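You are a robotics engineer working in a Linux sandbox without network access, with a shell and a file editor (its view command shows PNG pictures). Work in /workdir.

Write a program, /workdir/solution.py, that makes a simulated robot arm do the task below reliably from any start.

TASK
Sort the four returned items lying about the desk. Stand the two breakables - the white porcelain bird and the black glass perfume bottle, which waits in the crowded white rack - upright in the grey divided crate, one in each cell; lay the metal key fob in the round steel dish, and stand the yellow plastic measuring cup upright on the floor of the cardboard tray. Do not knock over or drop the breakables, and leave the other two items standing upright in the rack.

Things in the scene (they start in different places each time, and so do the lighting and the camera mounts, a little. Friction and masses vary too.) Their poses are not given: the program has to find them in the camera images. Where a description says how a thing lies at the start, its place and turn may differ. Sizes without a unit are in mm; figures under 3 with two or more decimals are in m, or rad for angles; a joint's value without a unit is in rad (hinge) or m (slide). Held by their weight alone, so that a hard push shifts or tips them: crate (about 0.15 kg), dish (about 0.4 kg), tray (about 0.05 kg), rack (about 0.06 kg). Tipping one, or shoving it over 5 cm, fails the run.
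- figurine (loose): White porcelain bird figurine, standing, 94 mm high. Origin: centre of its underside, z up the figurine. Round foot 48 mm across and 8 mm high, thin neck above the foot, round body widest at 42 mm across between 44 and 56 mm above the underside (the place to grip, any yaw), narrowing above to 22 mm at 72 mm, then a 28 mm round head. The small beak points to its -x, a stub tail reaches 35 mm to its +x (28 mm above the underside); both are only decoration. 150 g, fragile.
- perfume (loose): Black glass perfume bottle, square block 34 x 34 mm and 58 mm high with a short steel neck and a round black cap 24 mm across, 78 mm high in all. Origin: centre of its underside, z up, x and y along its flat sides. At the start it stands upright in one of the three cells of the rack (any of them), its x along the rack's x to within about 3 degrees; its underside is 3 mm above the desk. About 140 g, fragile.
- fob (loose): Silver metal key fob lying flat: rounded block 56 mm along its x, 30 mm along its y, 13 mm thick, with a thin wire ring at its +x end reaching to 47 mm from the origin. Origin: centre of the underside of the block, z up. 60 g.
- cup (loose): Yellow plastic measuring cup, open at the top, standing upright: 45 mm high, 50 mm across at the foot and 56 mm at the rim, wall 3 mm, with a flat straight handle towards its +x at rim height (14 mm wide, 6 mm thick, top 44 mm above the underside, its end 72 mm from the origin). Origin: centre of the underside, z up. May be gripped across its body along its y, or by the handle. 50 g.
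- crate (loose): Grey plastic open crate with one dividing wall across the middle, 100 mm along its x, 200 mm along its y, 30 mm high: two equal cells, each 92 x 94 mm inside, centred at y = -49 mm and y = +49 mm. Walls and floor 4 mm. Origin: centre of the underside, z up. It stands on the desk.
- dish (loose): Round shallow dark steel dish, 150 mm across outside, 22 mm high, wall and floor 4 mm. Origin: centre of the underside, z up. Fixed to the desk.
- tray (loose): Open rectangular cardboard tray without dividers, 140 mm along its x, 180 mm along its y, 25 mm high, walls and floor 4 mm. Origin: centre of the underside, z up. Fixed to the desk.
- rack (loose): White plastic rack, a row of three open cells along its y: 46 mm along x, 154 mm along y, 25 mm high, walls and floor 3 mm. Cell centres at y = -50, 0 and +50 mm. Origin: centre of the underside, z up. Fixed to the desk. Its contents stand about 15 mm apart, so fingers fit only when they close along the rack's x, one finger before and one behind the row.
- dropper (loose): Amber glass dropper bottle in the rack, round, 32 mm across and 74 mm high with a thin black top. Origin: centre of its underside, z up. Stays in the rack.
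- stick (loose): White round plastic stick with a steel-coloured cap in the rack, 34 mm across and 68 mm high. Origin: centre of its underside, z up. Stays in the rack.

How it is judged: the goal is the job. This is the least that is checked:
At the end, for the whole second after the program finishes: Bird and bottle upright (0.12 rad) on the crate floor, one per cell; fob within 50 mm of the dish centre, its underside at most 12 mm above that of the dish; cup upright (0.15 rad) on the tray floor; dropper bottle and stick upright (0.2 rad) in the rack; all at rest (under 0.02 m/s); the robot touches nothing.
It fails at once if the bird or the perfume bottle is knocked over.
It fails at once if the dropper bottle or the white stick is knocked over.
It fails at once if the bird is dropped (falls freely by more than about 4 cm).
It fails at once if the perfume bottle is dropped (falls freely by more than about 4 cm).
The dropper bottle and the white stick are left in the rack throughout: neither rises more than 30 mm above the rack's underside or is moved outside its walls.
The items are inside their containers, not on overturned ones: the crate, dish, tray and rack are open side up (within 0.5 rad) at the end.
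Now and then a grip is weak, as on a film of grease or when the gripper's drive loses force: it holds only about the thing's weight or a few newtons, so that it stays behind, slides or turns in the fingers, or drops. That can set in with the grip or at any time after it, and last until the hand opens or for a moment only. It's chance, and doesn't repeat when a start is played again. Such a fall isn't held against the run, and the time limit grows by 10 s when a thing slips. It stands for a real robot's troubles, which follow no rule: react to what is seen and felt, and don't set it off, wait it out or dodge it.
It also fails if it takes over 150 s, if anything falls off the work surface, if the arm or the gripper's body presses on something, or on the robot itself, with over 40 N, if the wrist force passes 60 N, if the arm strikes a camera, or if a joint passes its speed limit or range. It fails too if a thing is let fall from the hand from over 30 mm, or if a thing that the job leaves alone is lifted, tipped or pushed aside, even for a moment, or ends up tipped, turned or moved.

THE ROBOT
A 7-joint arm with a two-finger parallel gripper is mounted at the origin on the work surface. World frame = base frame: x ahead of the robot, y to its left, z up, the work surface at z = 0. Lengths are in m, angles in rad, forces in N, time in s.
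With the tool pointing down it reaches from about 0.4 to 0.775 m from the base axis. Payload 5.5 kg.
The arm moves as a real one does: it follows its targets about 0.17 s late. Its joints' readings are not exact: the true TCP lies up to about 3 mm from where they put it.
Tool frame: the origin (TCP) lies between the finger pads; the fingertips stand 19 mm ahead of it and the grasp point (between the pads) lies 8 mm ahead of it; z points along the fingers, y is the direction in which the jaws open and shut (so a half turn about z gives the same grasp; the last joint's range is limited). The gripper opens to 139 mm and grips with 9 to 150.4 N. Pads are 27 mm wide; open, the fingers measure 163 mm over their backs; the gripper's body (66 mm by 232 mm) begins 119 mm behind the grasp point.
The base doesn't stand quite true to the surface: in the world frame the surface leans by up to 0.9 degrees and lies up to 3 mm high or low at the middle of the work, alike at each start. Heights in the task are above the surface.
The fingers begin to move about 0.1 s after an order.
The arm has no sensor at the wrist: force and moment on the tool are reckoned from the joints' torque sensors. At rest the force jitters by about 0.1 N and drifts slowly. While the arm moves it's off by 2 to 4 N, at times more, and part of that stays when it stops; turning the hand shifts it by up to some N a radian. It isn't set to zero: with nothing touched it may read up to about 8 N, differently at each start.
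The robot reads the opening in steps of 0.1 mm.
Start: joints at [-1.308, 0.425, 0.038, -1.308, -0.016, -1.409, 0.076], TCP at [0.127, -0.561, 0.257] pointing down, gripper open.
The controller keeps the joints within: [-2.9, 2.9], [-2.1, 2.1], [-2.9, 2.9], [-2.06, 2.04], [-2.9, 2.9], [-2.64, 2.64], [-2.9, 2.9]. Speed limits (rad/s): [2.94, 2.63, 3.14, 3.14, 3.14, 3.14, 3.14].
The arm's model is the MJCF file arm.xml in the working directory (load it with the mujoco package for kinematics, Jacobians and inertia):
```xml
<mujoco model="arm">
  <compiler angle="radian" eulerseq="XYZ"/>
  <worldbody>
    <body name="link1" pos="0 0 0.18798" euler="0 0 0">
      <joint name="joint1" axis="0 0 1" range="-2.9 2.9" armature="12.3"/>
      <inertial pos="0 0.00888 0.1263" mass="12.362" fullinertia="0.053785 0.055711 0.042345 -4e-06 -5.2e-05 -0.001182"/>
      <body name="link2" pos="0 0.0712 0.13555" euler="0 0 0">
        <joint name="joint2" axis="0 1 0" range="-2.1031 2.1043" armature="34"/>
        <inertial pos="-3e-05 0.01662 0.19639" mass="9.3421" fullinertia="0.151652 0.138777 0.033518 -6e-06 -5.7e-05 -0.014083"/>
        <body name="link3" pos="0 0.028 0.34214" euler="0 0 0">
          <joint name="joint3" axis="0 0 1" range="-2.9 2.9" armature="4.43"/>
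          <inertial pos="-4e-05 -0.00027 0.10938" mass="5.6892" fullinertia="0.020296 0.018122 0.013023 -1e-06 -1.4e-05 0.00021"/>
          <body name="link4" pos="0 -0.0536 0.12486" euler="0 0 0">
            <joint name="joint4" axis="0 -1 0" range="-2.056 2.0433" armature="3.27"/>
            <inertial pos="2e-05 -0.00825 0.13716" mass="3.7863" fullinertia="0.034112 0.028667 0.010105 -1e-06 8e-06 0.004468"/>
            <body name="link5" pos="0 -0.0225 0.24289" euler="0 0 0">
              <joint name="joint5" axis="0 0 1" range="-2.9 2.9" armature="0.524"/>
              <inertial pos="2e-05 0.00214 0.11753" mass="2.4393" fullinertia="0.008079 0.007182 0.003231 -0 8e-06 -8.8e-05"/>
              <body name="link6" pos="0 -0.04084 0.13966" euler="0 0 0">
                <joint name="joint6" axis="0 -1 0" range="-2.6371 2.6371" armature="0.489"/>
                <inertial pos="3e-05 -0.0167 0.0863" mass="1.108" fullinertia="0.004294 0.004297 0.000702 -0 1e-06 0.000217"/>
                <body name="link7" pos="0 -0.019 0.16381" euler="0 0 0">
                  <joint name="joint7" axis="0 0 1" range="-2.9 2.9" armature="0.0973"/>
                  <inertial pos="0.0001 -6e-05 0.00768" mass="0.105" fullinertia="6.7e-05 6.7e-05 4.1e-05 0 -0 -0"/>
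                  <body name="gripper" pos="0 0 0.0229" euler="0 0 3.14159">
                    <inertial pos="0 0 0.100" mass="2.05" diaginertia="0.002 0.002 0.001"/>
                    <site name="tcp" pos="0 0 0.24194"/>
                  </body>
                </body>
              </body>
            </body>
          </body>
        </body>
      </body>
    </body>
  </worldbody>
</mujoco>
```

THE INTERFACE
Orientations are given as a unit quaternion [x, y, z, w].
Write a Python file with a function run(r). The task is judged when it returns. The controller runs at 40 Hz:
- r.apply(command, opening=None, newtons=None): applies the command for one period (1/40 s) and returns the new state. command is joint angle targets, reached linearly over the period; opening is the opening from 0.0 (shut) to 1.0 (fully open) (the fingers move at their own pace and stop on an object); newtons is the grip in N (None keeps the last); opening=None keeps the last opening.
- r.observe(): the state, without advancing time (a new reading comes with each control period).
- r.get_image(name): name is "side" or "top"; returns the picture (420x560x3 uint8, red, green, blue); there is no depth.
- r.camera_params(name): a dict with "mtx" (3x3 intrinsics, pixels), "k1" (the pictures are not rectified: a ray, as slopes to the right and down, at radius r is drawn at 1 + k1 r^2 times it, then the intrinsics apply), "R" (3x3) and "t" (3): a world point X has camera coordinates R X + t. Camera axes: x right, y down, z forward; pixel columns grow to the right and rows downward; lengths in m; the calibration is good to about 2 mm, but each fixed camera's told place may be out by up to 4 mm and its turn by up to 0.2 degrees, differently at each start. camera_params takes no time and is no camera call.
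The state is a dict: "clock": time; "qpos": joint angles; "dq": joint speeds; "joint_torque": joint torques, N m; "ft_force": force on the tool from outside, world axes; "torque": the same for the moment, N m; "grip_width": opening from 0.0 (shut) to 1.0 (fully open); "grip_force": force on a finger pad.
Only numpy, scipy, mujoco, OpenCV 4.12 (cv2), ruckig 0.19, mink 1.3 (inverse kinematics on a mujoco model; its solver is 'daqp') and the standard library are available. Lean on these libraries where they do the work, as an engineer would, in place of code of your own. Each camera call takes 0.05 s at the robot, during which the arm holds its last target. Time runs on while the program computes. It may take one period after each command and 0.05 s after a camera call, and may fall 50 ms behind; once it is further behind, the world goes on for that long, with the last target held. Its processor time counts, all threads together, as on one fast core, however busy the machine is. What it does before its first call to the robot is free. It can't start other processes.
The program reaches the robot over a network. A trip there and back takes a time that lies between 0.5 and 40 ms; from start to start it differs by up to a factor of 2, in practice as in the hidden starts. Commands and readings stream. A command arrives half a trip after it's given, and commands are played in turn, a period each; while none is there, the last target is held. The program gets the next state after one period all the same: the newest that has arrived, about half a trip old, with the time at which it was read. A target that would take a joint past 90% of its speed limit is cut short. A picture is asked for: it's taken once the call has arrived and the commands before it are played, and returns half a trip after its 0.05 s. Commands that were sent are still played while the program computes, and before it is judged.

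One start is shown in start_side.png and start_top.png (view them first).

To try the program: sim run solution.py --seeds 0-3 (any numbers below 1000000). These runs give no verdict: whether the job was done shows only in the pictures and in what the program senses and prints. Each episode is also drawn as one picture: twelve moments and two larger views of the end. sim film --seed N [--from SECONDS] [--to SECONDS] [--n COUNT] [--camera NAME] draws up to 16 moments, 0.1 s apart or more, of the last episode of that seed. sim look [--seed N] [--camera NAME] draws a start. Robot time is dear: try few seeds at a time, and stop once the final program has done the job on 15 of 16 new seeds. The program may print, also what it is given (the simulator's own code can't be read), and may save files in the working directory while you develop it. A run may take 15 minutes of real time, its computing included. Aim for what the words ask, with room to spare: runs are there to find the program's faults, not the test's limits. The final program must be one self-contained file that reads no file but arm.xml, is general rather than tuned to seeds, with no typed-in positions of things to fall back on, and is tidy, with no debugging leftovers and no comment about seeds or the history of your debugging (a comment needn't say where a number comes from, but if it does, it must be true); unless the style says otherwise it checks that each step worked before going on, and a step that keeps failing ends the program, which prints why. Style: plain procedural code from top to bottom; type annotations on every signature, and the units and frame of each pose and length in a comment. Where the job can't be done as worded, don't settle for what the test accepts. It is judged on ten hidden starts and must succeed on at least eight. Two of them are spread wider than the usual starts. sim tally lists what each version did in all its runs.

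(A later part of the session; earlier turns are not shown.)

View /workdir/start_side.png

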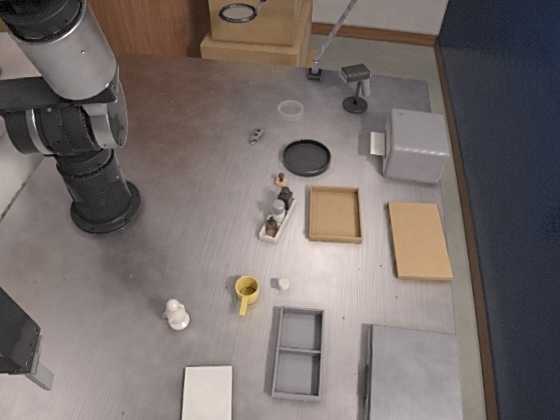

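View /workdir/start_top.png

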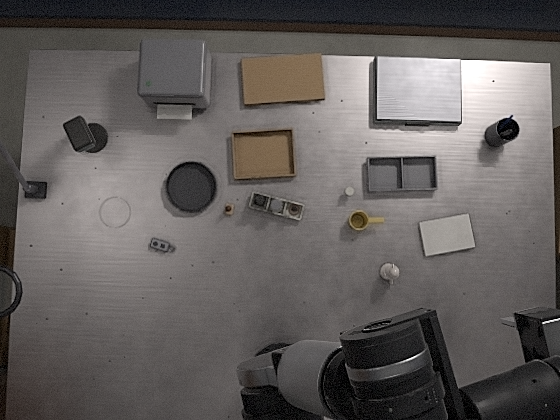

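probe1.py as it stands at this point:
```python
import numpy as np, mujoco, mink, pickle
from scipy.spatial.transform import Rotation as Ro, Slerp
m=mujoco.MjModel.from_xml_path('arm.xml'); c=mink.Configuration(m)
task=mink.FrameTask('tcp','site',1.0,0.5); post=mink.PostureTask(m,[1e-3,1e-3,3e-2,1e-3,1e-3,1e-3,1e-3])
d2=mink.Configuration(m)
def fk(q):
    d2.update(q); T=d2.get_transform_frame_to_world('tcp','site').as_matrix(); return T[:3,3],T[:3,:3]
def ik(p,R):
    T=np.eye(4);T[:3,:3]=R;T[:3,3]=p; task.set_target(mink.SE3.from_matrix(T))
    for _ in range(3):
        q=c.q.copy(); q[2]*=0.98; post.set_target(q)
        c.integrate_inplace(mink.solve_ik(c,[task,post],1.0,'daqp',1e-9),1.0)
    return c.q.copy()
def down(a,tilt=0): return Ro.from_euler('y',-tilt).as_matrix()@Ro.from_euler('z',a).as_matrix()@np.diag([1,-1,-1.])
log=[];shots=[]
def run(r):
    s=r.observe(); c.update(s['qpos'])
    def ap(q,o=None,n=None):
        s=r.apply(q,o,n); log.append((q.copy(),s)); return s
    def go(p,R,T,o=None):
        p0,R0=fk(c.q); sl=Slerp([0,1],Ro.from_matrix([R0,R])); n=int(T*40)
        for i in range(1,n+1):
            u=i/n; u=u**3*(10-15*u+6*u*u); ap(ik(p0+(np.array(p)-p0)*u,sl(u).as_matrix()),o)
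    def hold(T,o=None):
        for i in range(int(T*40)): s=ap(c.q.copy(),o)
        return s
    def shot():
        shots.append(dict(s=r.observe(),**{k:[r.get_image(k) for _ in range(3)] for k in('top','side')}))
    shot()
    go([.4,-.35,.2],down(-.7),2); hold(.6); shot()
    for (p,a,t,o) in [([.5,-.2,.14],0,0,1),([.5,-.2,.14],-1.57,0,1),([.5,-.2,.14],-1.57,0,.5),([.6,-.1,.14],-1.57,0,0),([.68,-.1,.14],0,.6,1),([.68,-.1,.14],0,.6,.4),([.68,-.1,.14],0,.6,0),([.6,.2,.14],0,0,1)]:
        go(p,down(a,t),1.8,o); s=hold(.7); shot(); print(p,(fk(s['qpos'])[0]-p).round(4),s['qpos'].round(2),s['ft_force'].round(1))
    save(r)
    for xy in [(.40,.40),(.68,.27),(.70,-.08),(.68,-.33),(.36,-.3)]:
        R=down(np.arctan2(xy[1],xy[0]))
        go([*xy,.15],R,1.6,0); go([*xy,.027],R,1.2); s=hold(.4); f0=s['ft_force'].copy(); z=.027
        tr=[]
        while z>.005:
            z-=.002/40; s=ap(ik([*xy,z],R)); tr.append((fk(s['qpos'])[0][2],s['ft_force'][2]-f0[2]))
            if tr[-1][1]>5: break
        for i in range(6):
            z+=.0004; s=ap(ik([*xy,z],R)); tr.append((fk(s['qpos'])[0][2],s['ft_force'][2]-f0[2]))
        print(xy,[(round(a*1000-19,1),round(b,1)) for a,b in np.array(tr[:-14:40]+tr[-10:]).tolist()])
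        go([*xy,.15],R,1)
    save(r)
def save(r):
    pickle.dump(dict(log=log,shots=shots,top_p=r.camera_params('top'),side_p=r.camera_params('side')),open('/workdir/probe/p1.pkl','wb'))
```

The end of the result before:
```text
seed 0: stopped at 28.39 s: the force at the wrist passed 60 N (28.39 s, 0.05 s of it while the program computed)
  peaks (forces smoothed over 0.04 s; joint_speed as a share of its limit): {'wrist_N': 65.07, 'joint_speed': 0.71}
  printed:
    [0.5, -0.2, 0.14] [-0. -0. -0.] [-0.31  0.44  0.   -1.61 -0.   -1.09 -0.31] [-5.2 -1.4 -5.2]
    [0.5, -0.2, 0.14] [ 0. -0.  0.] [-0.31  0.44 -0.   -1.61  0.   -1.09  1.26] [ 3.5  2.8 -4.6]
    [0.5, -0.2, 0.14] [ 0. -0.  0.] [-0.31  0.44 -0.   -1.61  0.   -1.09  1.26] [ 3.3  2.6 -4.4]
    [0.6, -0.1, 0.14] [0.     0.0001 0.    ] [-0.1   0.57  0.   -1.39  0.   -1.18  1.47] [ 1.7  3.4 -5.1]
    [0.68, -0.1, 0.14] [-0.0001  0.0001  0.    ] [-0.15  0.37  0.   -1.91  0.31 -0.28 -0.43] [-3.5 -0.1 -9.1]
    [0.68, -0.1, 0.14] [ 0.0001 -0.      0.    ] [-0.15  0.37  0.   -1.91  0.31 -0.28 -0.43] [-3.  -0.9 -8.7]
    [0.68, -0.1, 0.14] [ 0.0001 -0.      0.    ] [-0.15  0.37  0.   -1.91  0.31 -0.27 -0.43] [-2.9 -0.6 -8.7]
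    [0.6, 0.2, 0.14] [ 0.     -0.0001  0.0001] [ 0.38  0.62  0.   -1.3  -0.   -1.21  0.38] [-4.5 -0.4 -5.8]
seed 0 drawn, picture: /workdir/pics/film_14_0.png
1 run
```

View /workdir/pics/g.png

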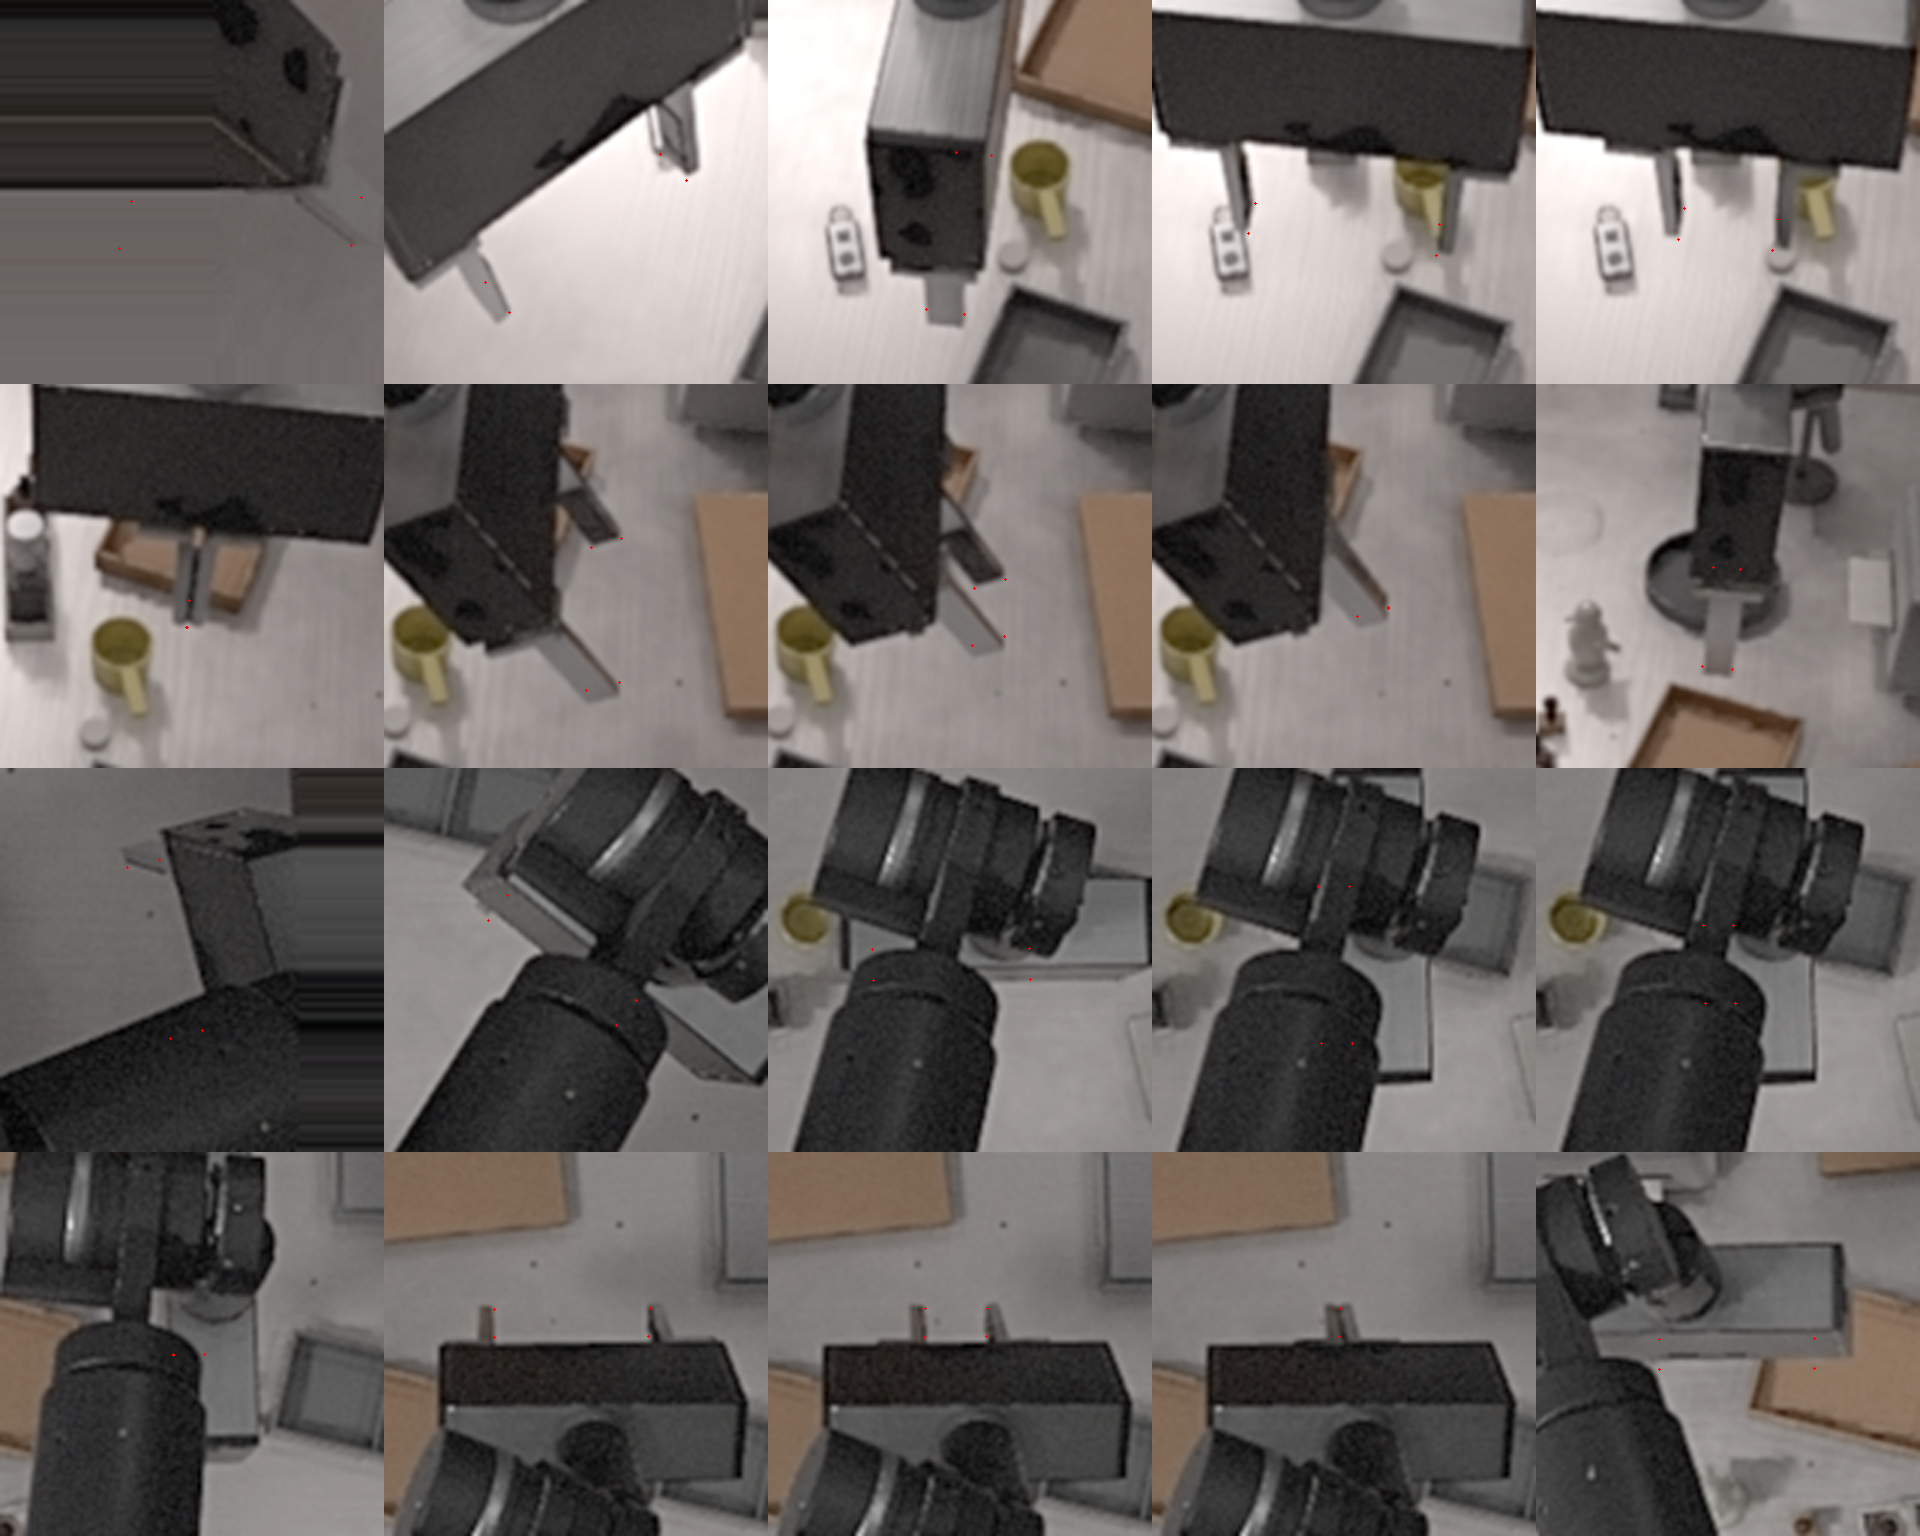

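```bash
cd /workdir; sim film --seed 0 --from 27.4 --to 28.4 --n 4
```

View /workdir/pics/film_14_0.png

```text
picture: /workdir/pics/part_0_0.png
```

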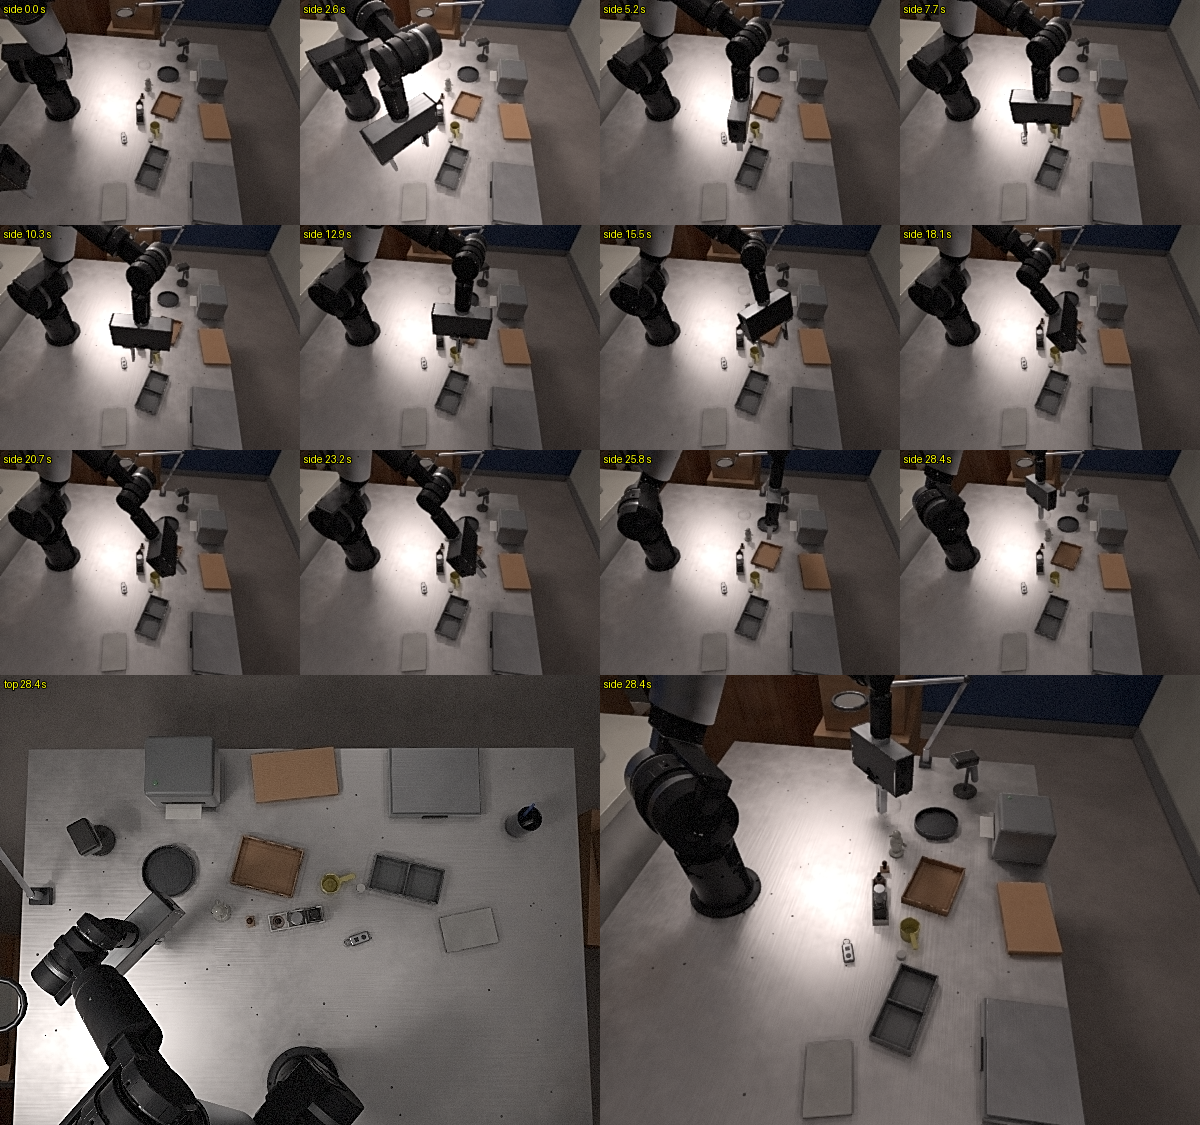

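```bash
cd /workdir; python - <<'E'
s=open('probe1.py').read()
a=s.index("    for (p,a,t,o) in"); b=s.index("    for xy in")
s=s[:a]+s[b:]
s=s.replace("[(.40,.40),(.68,.27),(.70,-.08),(.68,-.33),(.36,-.3)]","[(.36,-.3),(.68,-.33),(.70,-.08),(.68,.27),(.32,.33)]").replace("p1.pkl","p2.pkl").replace(">5:",">6:")
open('probe2.py','w').write(s)
E
sim run probe2.py --seeds 0
```

```text
seed 0: ran (42.4 s)
  peaks (forces smoothed over 0.04 s; joint_speed as a share of its limit): {'wrist_N': 9.88, 'joint_speed': 0.4}
  printed:
    (0.36, -0.3) [(8.6, 0.0), (6.3, -0.2), (4.3, 1.4), (2.3, 1.3), (0.3, 1.8), (-1.4, 0.8), (-1.4, 1.0), (-1.5, 1.6), (-1.5, 6.3), (-1.5, 9.4), (-1.5, 10.5), (-1.5, 10.1), (-1.5, 10.0), (-1.5, 10.0), (-1.5, 10.0)]
    (0.68, -0.33) [(8.7, -0.1), (6.3, 0.1), (4.3, -0.9), (2.3, 0.2), (1.3, 3.8), (1.3, 4.4), (1.2, 5.3), (1.2, 6.4), (1.2, 7.3), (1.2, 7.7), (1.2, 7.6), (1.2, 7.7), (1.2, 7.7), (1.2, 7.7)]
    (0.7, -0.08) [(8.7, 0.1), (6.3, -0.0), (4.3, 0.9), (3.0, 4.8), (3.0, 5.3), (3.0, 5.4), (3.0, 6.8), (3.0, 7.8), (3.0, 8.4), (3.0, 8.4), (3.0, 8.3), (3.0, 8.3), (3.0, 8.4)]
    (0.68, 0.27) [(8.6, -0.1), (6.3, -0.7), (5.3, 3.4), (5.3, 4.3), (5.3, 5.7), (5.3, 6.6), (5.2, 7.0), (5.3, 7.4), (5.3, 7.5), (5.3, 7.5), (5.3, 7.6), (5.3, 7.5)]
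    (0.32, 0.33) [(8.5, -0.2), (6.3, 0.4), (4.3, -0.3), (2.6, 0.3), (2.5, 0.8), (2.5, 3.7), (2.5, 6.8), (2.4, 9.0), (2.4, 10.0), (2.4, 9.9), (2.4, 9.9), (2.4, 9.9), (2.4, 9.9)]
seed 0 drawn, picture: /workdir/pics/film_15_0.png
1 run
```

```bash
cd /workdir; cat > v3.py <<'E'
import pickle,glob,cv2,numpy as np
fs=sorted(glob.glob('data/cap*'))
def crop(i,k,x,y,n=44):
    d=pickle.load(open(fs[i],'rb')); im=np.mean(d[k],0)[...,::-1].astype(np.float32)
    c=cv2.getRectSubPix(im,(n,n),(float(int(x))+.5,float(int(y))+.5)); c=(c-c.min())/(c.max()-c.min())*255
    return cv2.resize(c,(320,320),interpolation=cv2.INTER_CUBIC).clip(0,255).astype(np.uint8)
def T(i,X,Y,n=36): return crop(i,'top',90+(X%960)/2.4,100+(Y%504)/2.4,n)
def S(i,X,Y,n=44): return crop(i,'side',140+(X%644)/2.3,90+(Y%736)/2.3,n)
rows=[[S(7,928,275),S(2,1640,85),S(4,915,1230),S(10,912,1195),S(6,333,295),S(8,1530,105)],
[T(7,1422,303),T(2,152,760),T(4,666,1280),T(10,637,1258),T(6,483,265),T(8,176,880)],
[T(7,1487,212),T(2,320,745),T(0,588,343),S(7,1018,345),S(0,200,405),S(11,1568,868)],
[T(7,1650,312,64),T(2,632,806,64),T(10,178,1342,64),S(7,895,485,76),S(2,1530,455,76),S(9,260,1235,76)],
[S(7,1020,415),S(4,985,1185),S(7,1046,220),S(7,940,38),S(8,1628,78),T(7,1027,326,44)]]
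cv2.imwrite('pics/z.png',np.vstack([np.hstack(r) for r in rows]))
E
python v3.py
```

View /workdir/pics/z.png

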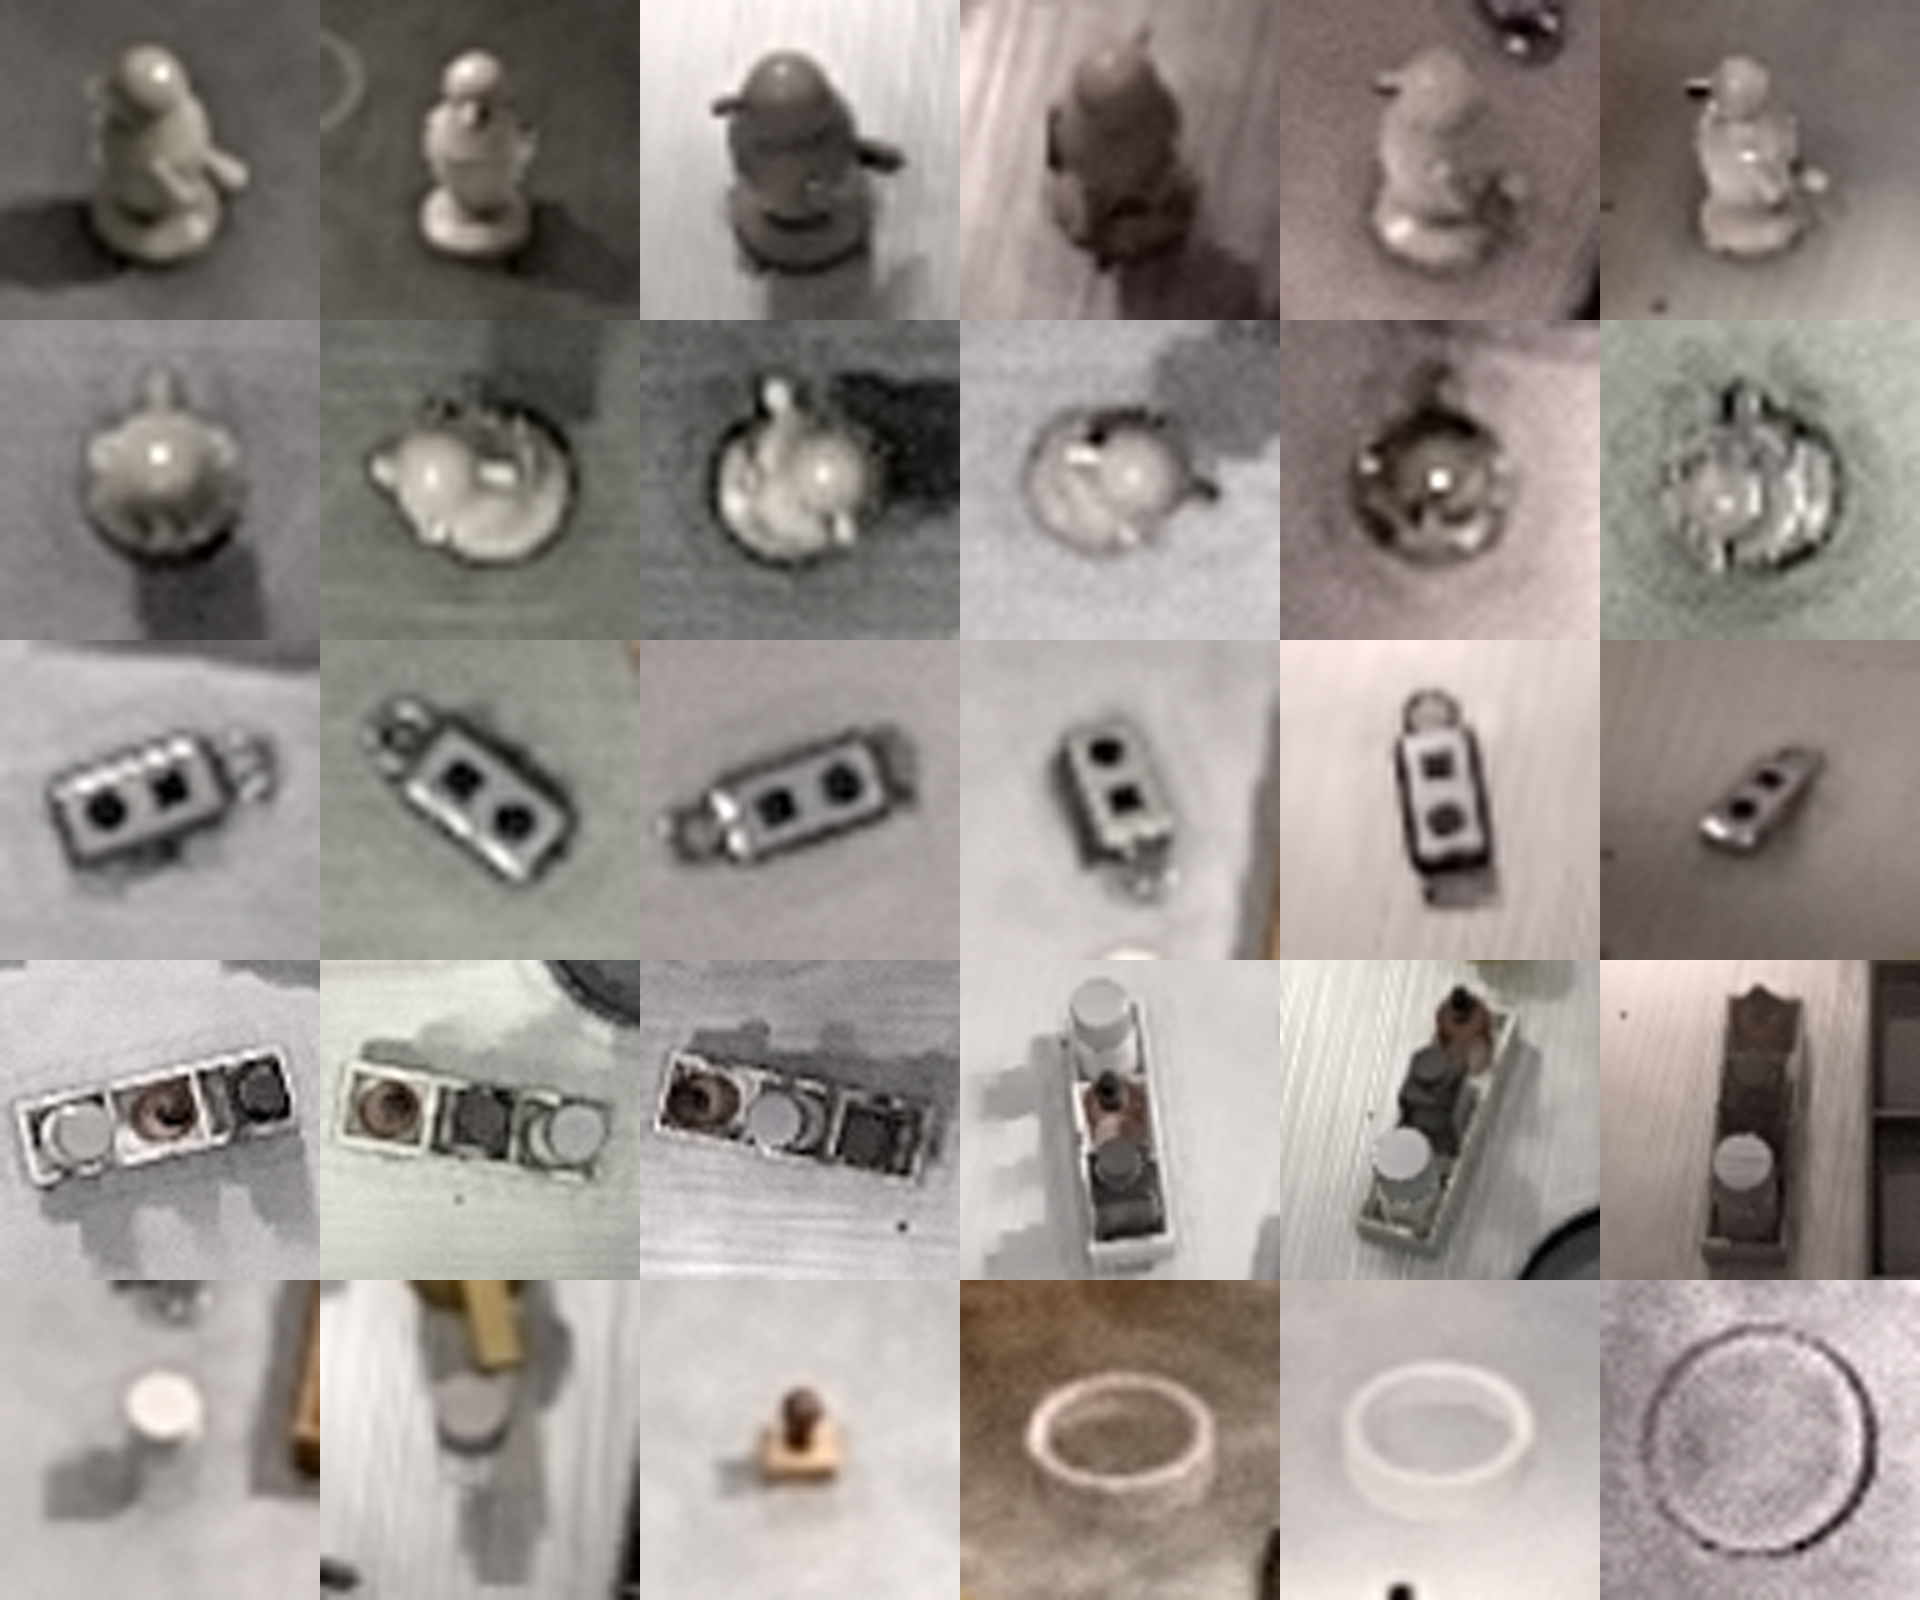

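```bash
cd /workdir; mkdir -p src; cat > src/a_head.py <<'E'
"""Sort the returned items on the desk into the crate, the dish and the tray.

Things are found by matching the outlines of their shapes to the edges in both
pictures; the cameras are first trued up against the gripper's own body. Each item
is then gripped from above, carried low around the other things, set down by feel
and looked for again.

Units are m, rad, N and s. Unless a comment says otherwise, places are in the desk
frame: the base frame tilted and shifted so that the desk top is z = 0. A "spot" is
(x m, y m, yaw rad) in that frame; a "pose" is a 4x4 transform into that frame.
"""

import itertools
from dataclasses import dataclass, field
from typing import Any, Callable

import cv2
import mink
import mujoco
import numpy as np
import ruckig
from scipy.ndimage import maximum_filter
from scipy.optimize import least_squares
from scipy.spatial.transform import Rotation

Array = np.ndarray

# The desk top in the base frame, measured by touch: z = DESK[0] + DESK[1] x + DESK[2] y (m).
DESK = (-0.0026, 0.0088, 0.0068)
CAMERAS = ("top", "side")
REACH = (0.36, 0.80)  # m from the base axis: where things are looked for
AREA = ((0.22, 0.82), (-0.60, 0.60))  # m, desk frame: x and y limits of the search
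GRID = 0.003  # m, step of the search


class Failure(Exception):
    """A step did not work; the message says why."""


# ---------------------------------------------------------------- geometry


def pose_of(spot: Array, z: float = 0.0) -> Array:
    """Pose of an upright thing at a spot, its origin z (m) above the desk."""
    c, s = np.cos(spot[2]), np.sin(spot[2])
    return np.array([[c, -s, 0, spot[0]], [s, c, 0, spot[1]], [0, 0, 1, z], [0, 0, 0, 1.0]])


def transform(pose: Array, points: Array) -> Array:
    """Points (m) given in a pose's own frame, in the frame that the pose is given in."""
    return np.asarray(points) @ pose[:3, :3].T + pose[:3, 3]


def rigid(turn: Array, shift: Array) -> Array:
    """Transform that turns by a rotation vector (rad), then shifts (m)."""
    pose = np.eye(4)
    pose[:3, :3] = Rotation.from_rotvec(turn).as_matrix()
    pose[:3, 3] = shift
    return pose


def wrap(angle: float, period: float = 2 * np.pi) -> float:
    """The angle (rad) brought within half a period of zero."""
    return (angle + period / 2) % period - period / 2


DESK_IN_BASE = rigid(np.array([DESK[2], -DESK[1], 0.0]), np.array([0.0, 0.0, DESK[0]]))


E
cat > src/b_shapes.py <<'E'
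# ---------------------------------------------------------------- shapes


@dataclass
class Part:
    """A convex piece of a thing, or a flat loop drawn on it."""

    corners: Array  # m, in the thing's frame
    hides: bool = False  # whether it covers the parts behind it
    weight: float = 1.0


@dataclass
class Shape:
    """What a thing looks like and how much room it takes."""

    parts: list[Part]
    half: tuple[float, float]  # m, half the footprint along its own x and y
    height: float  # m
    period: float  # rad after which it looks the same; 0 if it is round
    tints: list[tuple[str, float, Array]] = field(default_factory=list)  # cue, weight, point (m, own frame)


def disc(radius: float, *heights: float, x: float = 0.0, y: float = 0.0) -> Array:
    """Corners of level circles about (x, y) at the given heights (m, own frame)."""
    angles = np.linspace(0, 2 * np.pi, 32, endpoint=False)
    return np.array([[x + radius * np.cos(a), y + radius * np.sin(a), z] for z in heights for a in angles])


def slab(half_x: float, half_y: float, *heights: float, x: float = 0.0, y: float = 0.0) -> Array:
    """Corners of level rectangles about (x, y) at the given heights (m, own frame)."""
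    return np.array(list(itertools.product((x - half_x, x + half_x), (y - half_y, y + half_y), heights)))


def lathe(*profile: tuple[float, float], y: float = 0.0) -> Array:
    """Corners of a round body with the given (radius, height) pairs (m, own frame)."""
    return np.vstack([disc(radius, z, y=y) for radius, z in profile])


def tint(cue: str, weight: float, points: Array) -> list[tuple[str, float, Array]]:
    """A colour cue expected at the points (m, own frame), its weight shared among them."""
    return [(cue, weight / len(points), np.array(point)) for point in points]


RACK_FLOOR = 0.003  # m above the desk
RACK_CELLS = (-0.05, 0.0, 0.05)  # m along the rack's y
CRATE_CELLS = (-0.049, 0.049)  # m along the crate's y
FLOOR = 0.004  # m above the desk: the floors of crate, dish and tray

HEAD = [(0.014 * np.cos(a), 0.080 + 0.014 * np.sin(a)) for a in np.linspace(-1.2, 1.5, 8)]
SHAPES = {
    "tray": Shape(
        [Part(slab(0.070, 0.090, 0, 0.025)), Part(slab(0.066, 0.086, 0.025), weight=0.5)],
        (0.070, 0.090), 0.025, np.pi,
        tint("warm", 0.4, slab(0.055, 0.075, FLOOR)) + tint("warm", -0.4, slab(0.082, 0.102, 0))),
    "dish": Shape(
        [Part(disc(0.075, 0, 0.022))],
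        (0.075, 0.075), 0.022, 0.0,
        tint("dark", 0.5, disc(0.062, FLOOR)[::4])),
    "crate": Shape(
        [Part(slab(0.050, 0.100, 0, 0.030))] + [Part(slab(0.046, 0.047, 0.030, y=y)) for y in CRATE_CELLS],
        (0.050, 0.100), 0.030, np.pi,
        tint("dark", 0.2, slab(0.035, 0.080, FLOOR)) + tint("warm", -0.4, slab(0.030, 0.030, FLOOR))),
    "rack": Shape(
        [Part(slab(0.023, 0.077, 0, 0.025))] + [Part(slab(0.020, 0.0235, 0.025, y=y)) for y in RACK_CELLS],
        (0.023, 0.077), 0.025, np.pi),
    "cup": Shape(
        [Part(lathe((0.025, 0), (0.028, 0.045))), Part(disc(0.025, 0.045), weight=0.7),
         Part(slab(0.022, 0.007, 0.038, 0.044, x=0.050), hides=True)],
        (0.028, 0.028), 0.045, 2 * np.pi,
        tint("yellow", 0.5, disc(0.020, 0.040)[::4]) + tint("yellow", 0.3, [(0.045, 0, 0.044), (0.062, 0, 0.044)])),
    "fob": Shape(
        [Part(slab(0.028, 0.015, 0.003, 0.010)), Part(disc(0.0065, 0.013, x=-0.013), weight=2.0),
         Part(slab(0.006, 0.006, 0.013, x=0.010), weight=2.0), Part(disc(0.010, 0.005, x=0.036), weight=0.4)],
        (0.028, 0.015), 0.013, 2 * np.pi,
        tint("dark", 0.4, [(-0.013, 0, 0.013), (0.010, 0, 0.013)])
        + tint("dark", -0.4, [(-0.0015, 0, 0.013), (0.022, 0, 0.013), (0, 0.009, 0.013), (0, -0.009, 0.013)])),
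    "bird": Shape(
        [Part(disc(0.024, 0, 0.008), hides=True),
         Part(lathe((0.011, 0.018), (0.018, 0.030), (0.021, 0.044), (0.021, 0.056), (0.011, 0.072)), hides=True),
         Part(lathe(*HEAD), hides=True)],
        (0.024, 0.024), 0.094, 0.0,
        tint("warm", -0.3, [(0, 0, 0.050), (0, 0, 0.080)]) + tint("dark", -0.1, [(0, 0, 0.080)])),
    "perfume": Shape(
        [Part(slab(0.017, 0.017, 0.022, 0.058), hides=True), Part(disc(0.012, 0.064, 0.078), hides=True)],
        (0.017, 0.017), 0.078, np.pi / 2,
        tint("dark", 0.3, slab(0.008, 0.008, 0.058)) + tint("amber", -0.3, slab(0.008, 0.008, 0.058))),
    "dropper": Shape(
        [Part(lathe((0.016, 0.022), (0.016, 0.044), (0.007, 0.054)), hides=True),
         Part(disc(0.006, 0.054, 0.074), hides=True)],
        (0.016, 0.016), 0.074, 0.0,
        tint("amber", 0.4, disc(0.012, 0.046)[::4])),
    "stick": Shape(
        [Part(disc(0.017, 0.022, 0.068), hides=True), Part(disc(0.017, 0.068))],
        (0.017, 0.017), 0.068, 0.0,
        tint("dark", -0.3, slab(0.006, 0.006, 0.068)) + tint("amber", -0.3, slab(0.006, 0.006, 0.068))),
}


def filled_rack(contents: tuple[str, ...]) -> Shape:
    """The rack with the named things standing in its cells; "" is an empty cell."""
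    rack = SHAPES["rack"]
    parts, tints = list(rack.parts), []
    for name, y in zip(contents, RACK_CELLS):
        if name:
            shift = np.array([0, y, RACK_FLOOR])
            parts += [Part(part.corners + shift, part.hides) for part in SHAPES[name].parts]
            tints += [(cue, weight, point + shift) for cue, weight, point in SHAPES[name].tints]
    return Shape(parts, rack.half, rack.height, 2 * np.pi, tints)


E
cat > src/c_vision.py <<'E'
# ---------------------------------------------------------------- seeing


@dataclass
class Camera:
    """A fixed camera."""

    mtx: Array  # pixels
    k1: float
    desk: Array  # pose of the desk frame in the camera's frame (m)


@dataclass
class View:
    """What one camera saw."""

    camera: Camera
    edges: Array  # per pixel: edge strength times (cos, sin) of twice the edge normal's angle
    cues: dict[str, Array]  # per pixel: colour cues, about 0 on the bare desk and up to 1


def read_camera(params: dict) -> Camera:
    """A camera from its told calibration."""
    base = np.eye(4)
    base[:3, :3], base[:3, 3] = params["R"], params["t"]
    return Camera(np.array(params["mtx"]), params["k1"], base @ DESK_IN_BASE)


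def project(camera: Camera, points: Array) -> Array:
    """Pixels at which points (m, desk frame) are drawn."""
    local = transform(camera.desk, points)
    slopes = local[..., :2] / local[..., 2:]
    stretch = 1 + camera.k1 * (slopes[..., :1] ** 2 + slopes[..., 1:] ** 2)
    return slopes * stretch * np.diag(camera.mtx)[:2] + camera.mtx[:2, 2]


def sample(image: Array, pixels: Array) -> Array:
    """The image interpolated at a rows x columns x 2 array of pixels; 0 outside it."""
    return cv2.remap(image, pixels.astype(np.float32), None, cv2.INTER_LINEAR)


def make_view(camera: Camera, frames: list[Array]) -> View:
    """Edges and colour cues of the mean of some frames, largely free of the lighting."""
    rgb = np.mean(frames, axis=0, dtype=np.float32)
    log = np.log(rgb + 12)
    red, green, blue = cv2.split(log)
    light = (red + green + blue) / 3
    channels = cv2.merge([light, 0.5 * (red - blue)])
    gx, gy = (cv2.Scharr(channels, cv2.CV_32F, dx, 1 - dx, scale=1 / 32) for dx in (1, 0))
    power = (gx * gx + gy * gy).sum(axis=2)
    scale = np.sqrt((power + 0.012**2) * (cv2.GaussianBlur(power, (0, 0), 2.0) + 0.02**2))
    edges = cv2.merge([(gx * gx - gy * gy).sum(axis=2) / scale, (2 * gx * gy).sum(axis=2) / scale])

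    small = cv2.medianBlur(cv2.resize(rgb, None, fx=0.25, fy=0.25, interpolation=cv2.INTER_AREA).astype(np.uint8), 31)
    desk = cv2.resize(np.log(small.astype(np.float32) + 12), rgb.shape[1::-1])
    red, green, blue = cv2.split(log - desk)
    cues = {"dark": np.clip(-(red + green + blue) / 3 / 0.7, -0.5, 1),
            "warm": np.clip((red - blue) / 0.4, 0, 1),
            "amber": np.clip((red - green) / 0.15, 0, 1),
            "yellow": np.clip((2 * green - red - blue) / 0.3, 0, 1)}
    return View(camera, edges, cues)


def outline(shape: Shape, pose: Array, camera: Camera, step: float = 1.5) -> tuple[Array, Array, Array]:
    """The visible outline of a shape, sampled about every step pixels.

    Returns the points (m, own frame), the direction of the line at each (unit, own
    frame) and weights that sum to 1.
    """
    eye = np.linalg.inv(camera.desk @ pose)[:3, 3]  # m, own frame
    loops = []
    for part in shape.parts:
        pixels = project(camera, transform(pose, part.corners)).astype(np.float32)
        order = cv2.convexHull(pixels, returnPoints=False)[:, 0]
        order = np.append(order, order[0])
        loops.append((part.corners[order], pixels[order], np.linalg.norm(part.corners.mean(axis=0) - eye)))

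    points, directions, weights = [], [], []
    for part, (corners, pixels, distance) in zip(shape.parts, loops):
        along = np.append(0, np.cumsum(np.linalg.norm(np.diff(pixels, axis=0), axis=1)))
        count = max(int(along[-1] / step), 6)
        marks = (np.arange(count) + 0.5) * along[-1] / count
        side = np.searchsorted(along, marks) - 1
        share = ((marks - along[side]) / np.diff(along)[side])[:, None]
        drawn = pixels[side] + share * np.diff(pixels, axis=0)[side]
        seen = np.ones(count, bool)
        for other, (_, border, other_distance) in zip(shape.parts, loops):
            if other.hides and other is not part and (other_distance < distance or not part.hides):
                if part.hides or part.corners[:, 2].max() < other.corners[:, 2].max():
                    lines, offsets = np.diff(border, axis=0), drawn[:, None] - border[:-1]
                    seen &= (lines[:, 0] * offsets[..., 1] - lines[:, 1] * offsets[..., 0]).min(axis=1) < 0
        line = np.diff(corners, axis=0)[side]
        points.append((corners[side] + share * line)[seen])
        directions.append((line / np.linalg.norm(line, axis=1, keepdims=True))[seen])
        weights.append(np.full(seen.sum(), part.weight))
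    weights = np.concatenate(weights)
    return np.vstack(points), np.vstack(directions), weights / weights.sum()


def doubled_normals(tangents: Array) -> Array:
    """(cos, sin) of twice the angle of the normals to lines with the given pixel tangents."""
    tx, ty = tangents[..., 0], tangents[..., 1]
    return np.stack([ty * ty - tx * tx, -2 * tx * ty], axis=-1) / (tx * tx + ty * ty + 1e-12)[..., None]


def trace(shape: Shape, pose: Array, camera: Camera, step: float = 1.5) -> tuple[Array, Array]:
    """A shape's outline points (m, own frame) and the weighted edge values expected at them."""
    points, directions, weights = outline(shape, pose, camera, step)
    tangents = project(camera, transform(pose, points + 0.001 * directions)) - project(camera, transform(pose, points))
    return points, (doubled_normals(tangents) * weights[:, None]).astype(np.float32)


def match(shape: Shape, view: View, poses: Array) -> Array:
    """How well a shape fits a view at each of some neighbouring poses; about 0 on bare desk."""
    points, expected = trace(shape, poses[len(poses) // 2], view.camera)
    points = np.vstack([points] + [point for _, _, point in shape.tints])
    pixels = project(view.camera, points @ poses[:, :3, :3].transpose(0, 2, 1) + poses[:, None, :3, 3])
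    scores = np.einsum("mnk,nk->m", sample(view.edges, pixels[:, :len(expected)]), expected)
    for column, (cue, weight, _) in enumerate(shape.tints, len(expected)):
        scores += weight * sample(view.cues[cue], pixels[None, :, column])[0]
    return scores


def refine(shape: Shape, views: list[View], spot: Array, z: float = 0.0,
           steps: tuple[float, ...] = (0.003, 0.001, 0.0004)) -> tuple[float, Array]:
    """The best score and spot near a given spot, searched in ever finer steps (m)."""
    lever = max(np.abs(part.corners[:, :2]).max() for part in shape.parts)  # m
    turns = (-1, 0, 1) if shape.period else (0,)
    moves = np.array(list(itertools.product(range(-2, 3), range(-2, 3), turns))) * (1, 1, 1.5 / lever)
    for step in steps:
        spots = spot + step * moves
        poses = np.array([pose_of(each, z) for each in spots])
        scores = np.mean([match(shape, view, poses) for view in views], axis=0)
        spot = spots[scores.argmax()]
    return float(scores.max()), spot


def candidates(shape: Shape, view: View, allowed: Callable[[Array], Array], count: int, z: float = 0.0) -> list[Array]:
    """The spots where a shape fits the top view best, among the allowed (x, y) places (m)."""
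    lever = max(np.linalg.norm(part.corners[:, :2], axis=1).max() for part in shape.parts)  # m
    margin = int(lever / GRID) + 8
    xs, ys = (np.arange(low - margin * GRID, high + margin * GRID, GRID) for low, high in AREA)
    places = np.stack(np.meshgrid(xs, ys, indexing="ij"), axis=-1)
    inner = places[margin:-margin, margin:-margin]
    rows, columns = inner.shape[:2]
    sources = {"cos": view.edges[..., 0].copy(), "sin": view.edges[..., 1].copy(), **view.cues}
    levels, layers = {}, {}

    def layer(source: str, point: Array) -> Array:
        """The source as seen at a point (m, from the thing's origin) for every place."""
        level = round((point[2] + z) / 0.008)
        if level not in levels:
            levels[level] = project(view.camera, np.dstack([places, np.full(places.shape[:2], level * 0.008)]))
        if (source, level) not in layers:
            layers[source, level] = sample(sources[source], levels[level])
        row, column = margin + round(point[0] / GRID), margin + round(point[1] / GRID)
        return layers[source, level][row:row + rows, column:column + columns]

    best, best_yaw = np.full((rows, columns), -1.0, np.float32), np.zeros((rows, columns))
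    middle = np.mean(AREA, axis=1)
    for yaw in np.linspace(0, shape.period, int(shape.period * lever / 0.009) + 1, endpoint=False):
        turn = pose_of(np.array([0, 0, yaw]))
        points, expected = trace(shape, pose_of(np.append(middle, yaw), z), view.camera, step=1.5 + 40 * lever)
        total = np.zeros((rows, columns), np.float32)
        for point, (cos, sin) in zip(transform(turn, points), expected):
            cv2.scaleAdd(layer("cos", point), float(cos), total, total)
            cv2.scaleAdd(layer("sin", point), float(sin), total, total)
        for cue, weight, point in shape.tints:
            cv2.scaleAdd(layer(cue, transform(turn, point)), weight, total, total)
        best_yaw[total > best] = yaw
        best = np.maximum(best, total)

    radius = np.linalg.norm(inner, axis=-1)
    peaks = np.argwhere((best == maximum_filter(best, 7)) & (radius > REACH[0]) & (radius < REACH[1]) & allowed(inner))
    peaks = sorted(map(tuple, peaks), key=lambda peak: -best[peak])[:count]
    return [np.append(inner[peak], best_yaw[peak]) for peak in peaks]


def gap(name: str, spot: Array, places: Array) -> Array:
    """Level distance (m) from (x, y) places (m) to the footprint of a thing; negative inside it."""
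    shape = SHAPES[name]
    local = (places - spot[:2]) @ pose_of(spot)[:2, :2]
    if not shape.period or name == "cup":
        distance = np.linalg.norm(local, axis=-1) - shape.half[0]
    else:
        distance = box_gap(local, shape.half)
    if name == "cup":
        return np.minimum(distance, box_gap(local - (0.050, 0), (0.022, 0.007)))
    if name == "fob":
        return np.minimum(distance, np.linalg.norm(local - (0.036, 0), axis=-1) - 0.011)
    return distance


def box_gap(places: Array, half: tuple[float, float]) -> Array:
    """Distance (m) from places (m) to a rectangle about the origin of their frame; negative inside."""
    beyond = np.abs(places) - half
    return np.linalg.norm(np.maximum(beyond, 0), axis=-1) + np.minimum(beyond.max(axis=-1), 0)


E
cat > t1.py <<'E'
import pickle,glob,time,sys
exec(''.join(open(f'src/{n}.py').read() for n in('a_head','b_shapes','c_vision')))
cv2.setNumThreads(1)
def draw(im,cam,shape,pose,s,col=(0,0,255)):
    for u in project(cam,transform(pose,outline(shape,pose,cam)[0])): cv2.circle(im,tuple(((u+.5)*s).astype(int)),0,col,1)
if __name__=='__main__':
  fs=sorted(glob.glob('data/cap*')); res=[]
  for f in fs:
    d=pickle.load(open(f,'rb')); t0=time.process_time()
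    views=[make_view(read_camera(d[k+'_p']),d[k]) for k in CAMERAS]
    found={}; txt=''
    for name in ('tray','dish','crate','cup','rack','fob','bird'):
        sh=SHAPES[name]
        al=lambda P: np.all([np.ones(P.shape[:-1],bool)]+[gap(n,s,P)>.012 for n,s in found.items()],axis=0)
        cs=candidates(sh,views[0],al,12 if name=='bird' else 4)
        rs=sorted([(np.mean([refine(sh,[v],c,steps=(.003,.001))[0] for v in views]),i,c) for i,c in enumerate(cs)],key=lambda a:-a[0])
        sc,found[name]=refine(sh,views,rs[0][2])
        r2=[r for r in rs if np.linalg.norm(r[2][:2]-rs[0][2][:2])>.02]
        txt+=f'{name} {rs[0][0]:.2f}/{r2[0][0] if r2 else 0:.2f}#{rs[0][1]} '
    ps=sorted([(refine(filled_rack(p),views,found['rack'],steps=(.002,))[0],p) for p in itertools.permutations(('perfume','dropper','stick'))])[::-1]
    print(txt,f'{ps[0][0]:.2f}/{ps[1][0]:.2f}',''.join(n[0] for n in ps[0][1]),round(time.process_time()-t0,1))
    res.append((found,ps[0][1]))
  pickle.dump(res,open('probe/res.pkl','wb'))
E
OMP_NUM_THREADS=1 python t1.py
```

```text
tray 1.42/0.54#0 dish 1.65/0.63#0 crate 1.09/0.60#0 cup 1.59/0.83#0 rack 0.67/0.53#0 fob 1.21/0.73#0 bird 0.47/0.28#10  1.14/0.66 psd 2.1
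tray 1.40/1.06#0 dish 1.51/0.52#0 crate 1.08/0.86#0 cup 1.52/0.85#0 rack 0.51/0.47#0 fob 1.07/0.48#0 bird 0.65/0.36#0  1.21/0.67 dsp 2.1
tray 1.18/0.73#0 dish 1.31/0.57#0 crate 0.90/0.64#3 cup 1.49/0.67#0 rack 0.54/0.37#0 fob 0.78/0.57#0 bird 0.64/0.25#0  0.84/0.47 dps 2.1
tray 1.30/0.61#0 dish 1.71/0.52#0 crate 1.00/0.72#0 cup 1.51/0.75#0 rack 0.46/0.41#1 fob 1.20/0.76#0 bird 0.68/0.24#0  1.02/0.49 psd 2.0
tray 1.42/0.69#0 dish 1.58/0.56#0 crate 1.02/0.92#0 cup 1.53/0.78#0 rack 0.62/0.44#0 fob 1.18/0.58#0 bird 0.58/0.33#0  1.10/0.59 psd 2.0
tray 1.41/0.66#0 dish 1.54/1.21#0 crate 1.13/0.84#0 cup 1.51/0.70#0 rack 0.60/0.40#0 fob 1.05/0.56#0 bird 0.42/0.32#0  1.06/0.52 dps 1.9
tray 1.35/0.61#0 dish 1.61/0.55#0 crate 1.01/0.58#0 cup 1.54/0.75#0 rack 0.64/0.40#0 fob 0.98/0.76#0 bird 0.52/0.28#0  1.04/0.55 psd 1.9
tray 1.31/0.69#0 dish 1.70/0.63#0 crate 1.09/0.82#0 cup 1.60/0.76#0 rack 0.56/0.44#0 fob 1.02/0.58#0 bird 0.47/0.36#1  1.17/0.65 pds 2.0
tray 1.22/0.69#0 dish 1.71/0.60#0 crate 1.07/0.75#0 cup 1.48/0.70#0 rack 0.45/0.34#0 fob 1.07/0.67#0 bird 0.52/0.30#0  0.97/0.49 dps 1.9
tray 1.05/0.57#0 dish 1.70/0.53#0 crate 0.96/0.77#0 cup 1.34/0.52#0 rack 0.62/0.46#0 fob 1.05/0.76#0 bird 0.68/0.37#0  1.04/0.58 spd 1.9
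tray 1.25/0.50#0 dish 1.62/0.48#0 crate 1.01/0.59#0 cup 1.44/0.60#0 rack 0.49/0.34#0 fob 0.93/0.68#0 bird 0.51/0.28#0  0.94/0.47 dsp 1.9
tray 1.37/0.69#0 dish 1.71/0.44#0 crate 0.97/0.56#0 cup 1.42/0.78#0 rack 0.55/0.39#0 fob 1.09/0.65#0 bird 0.65/0.29#0  0.98/0.57 sdp 1.8
```

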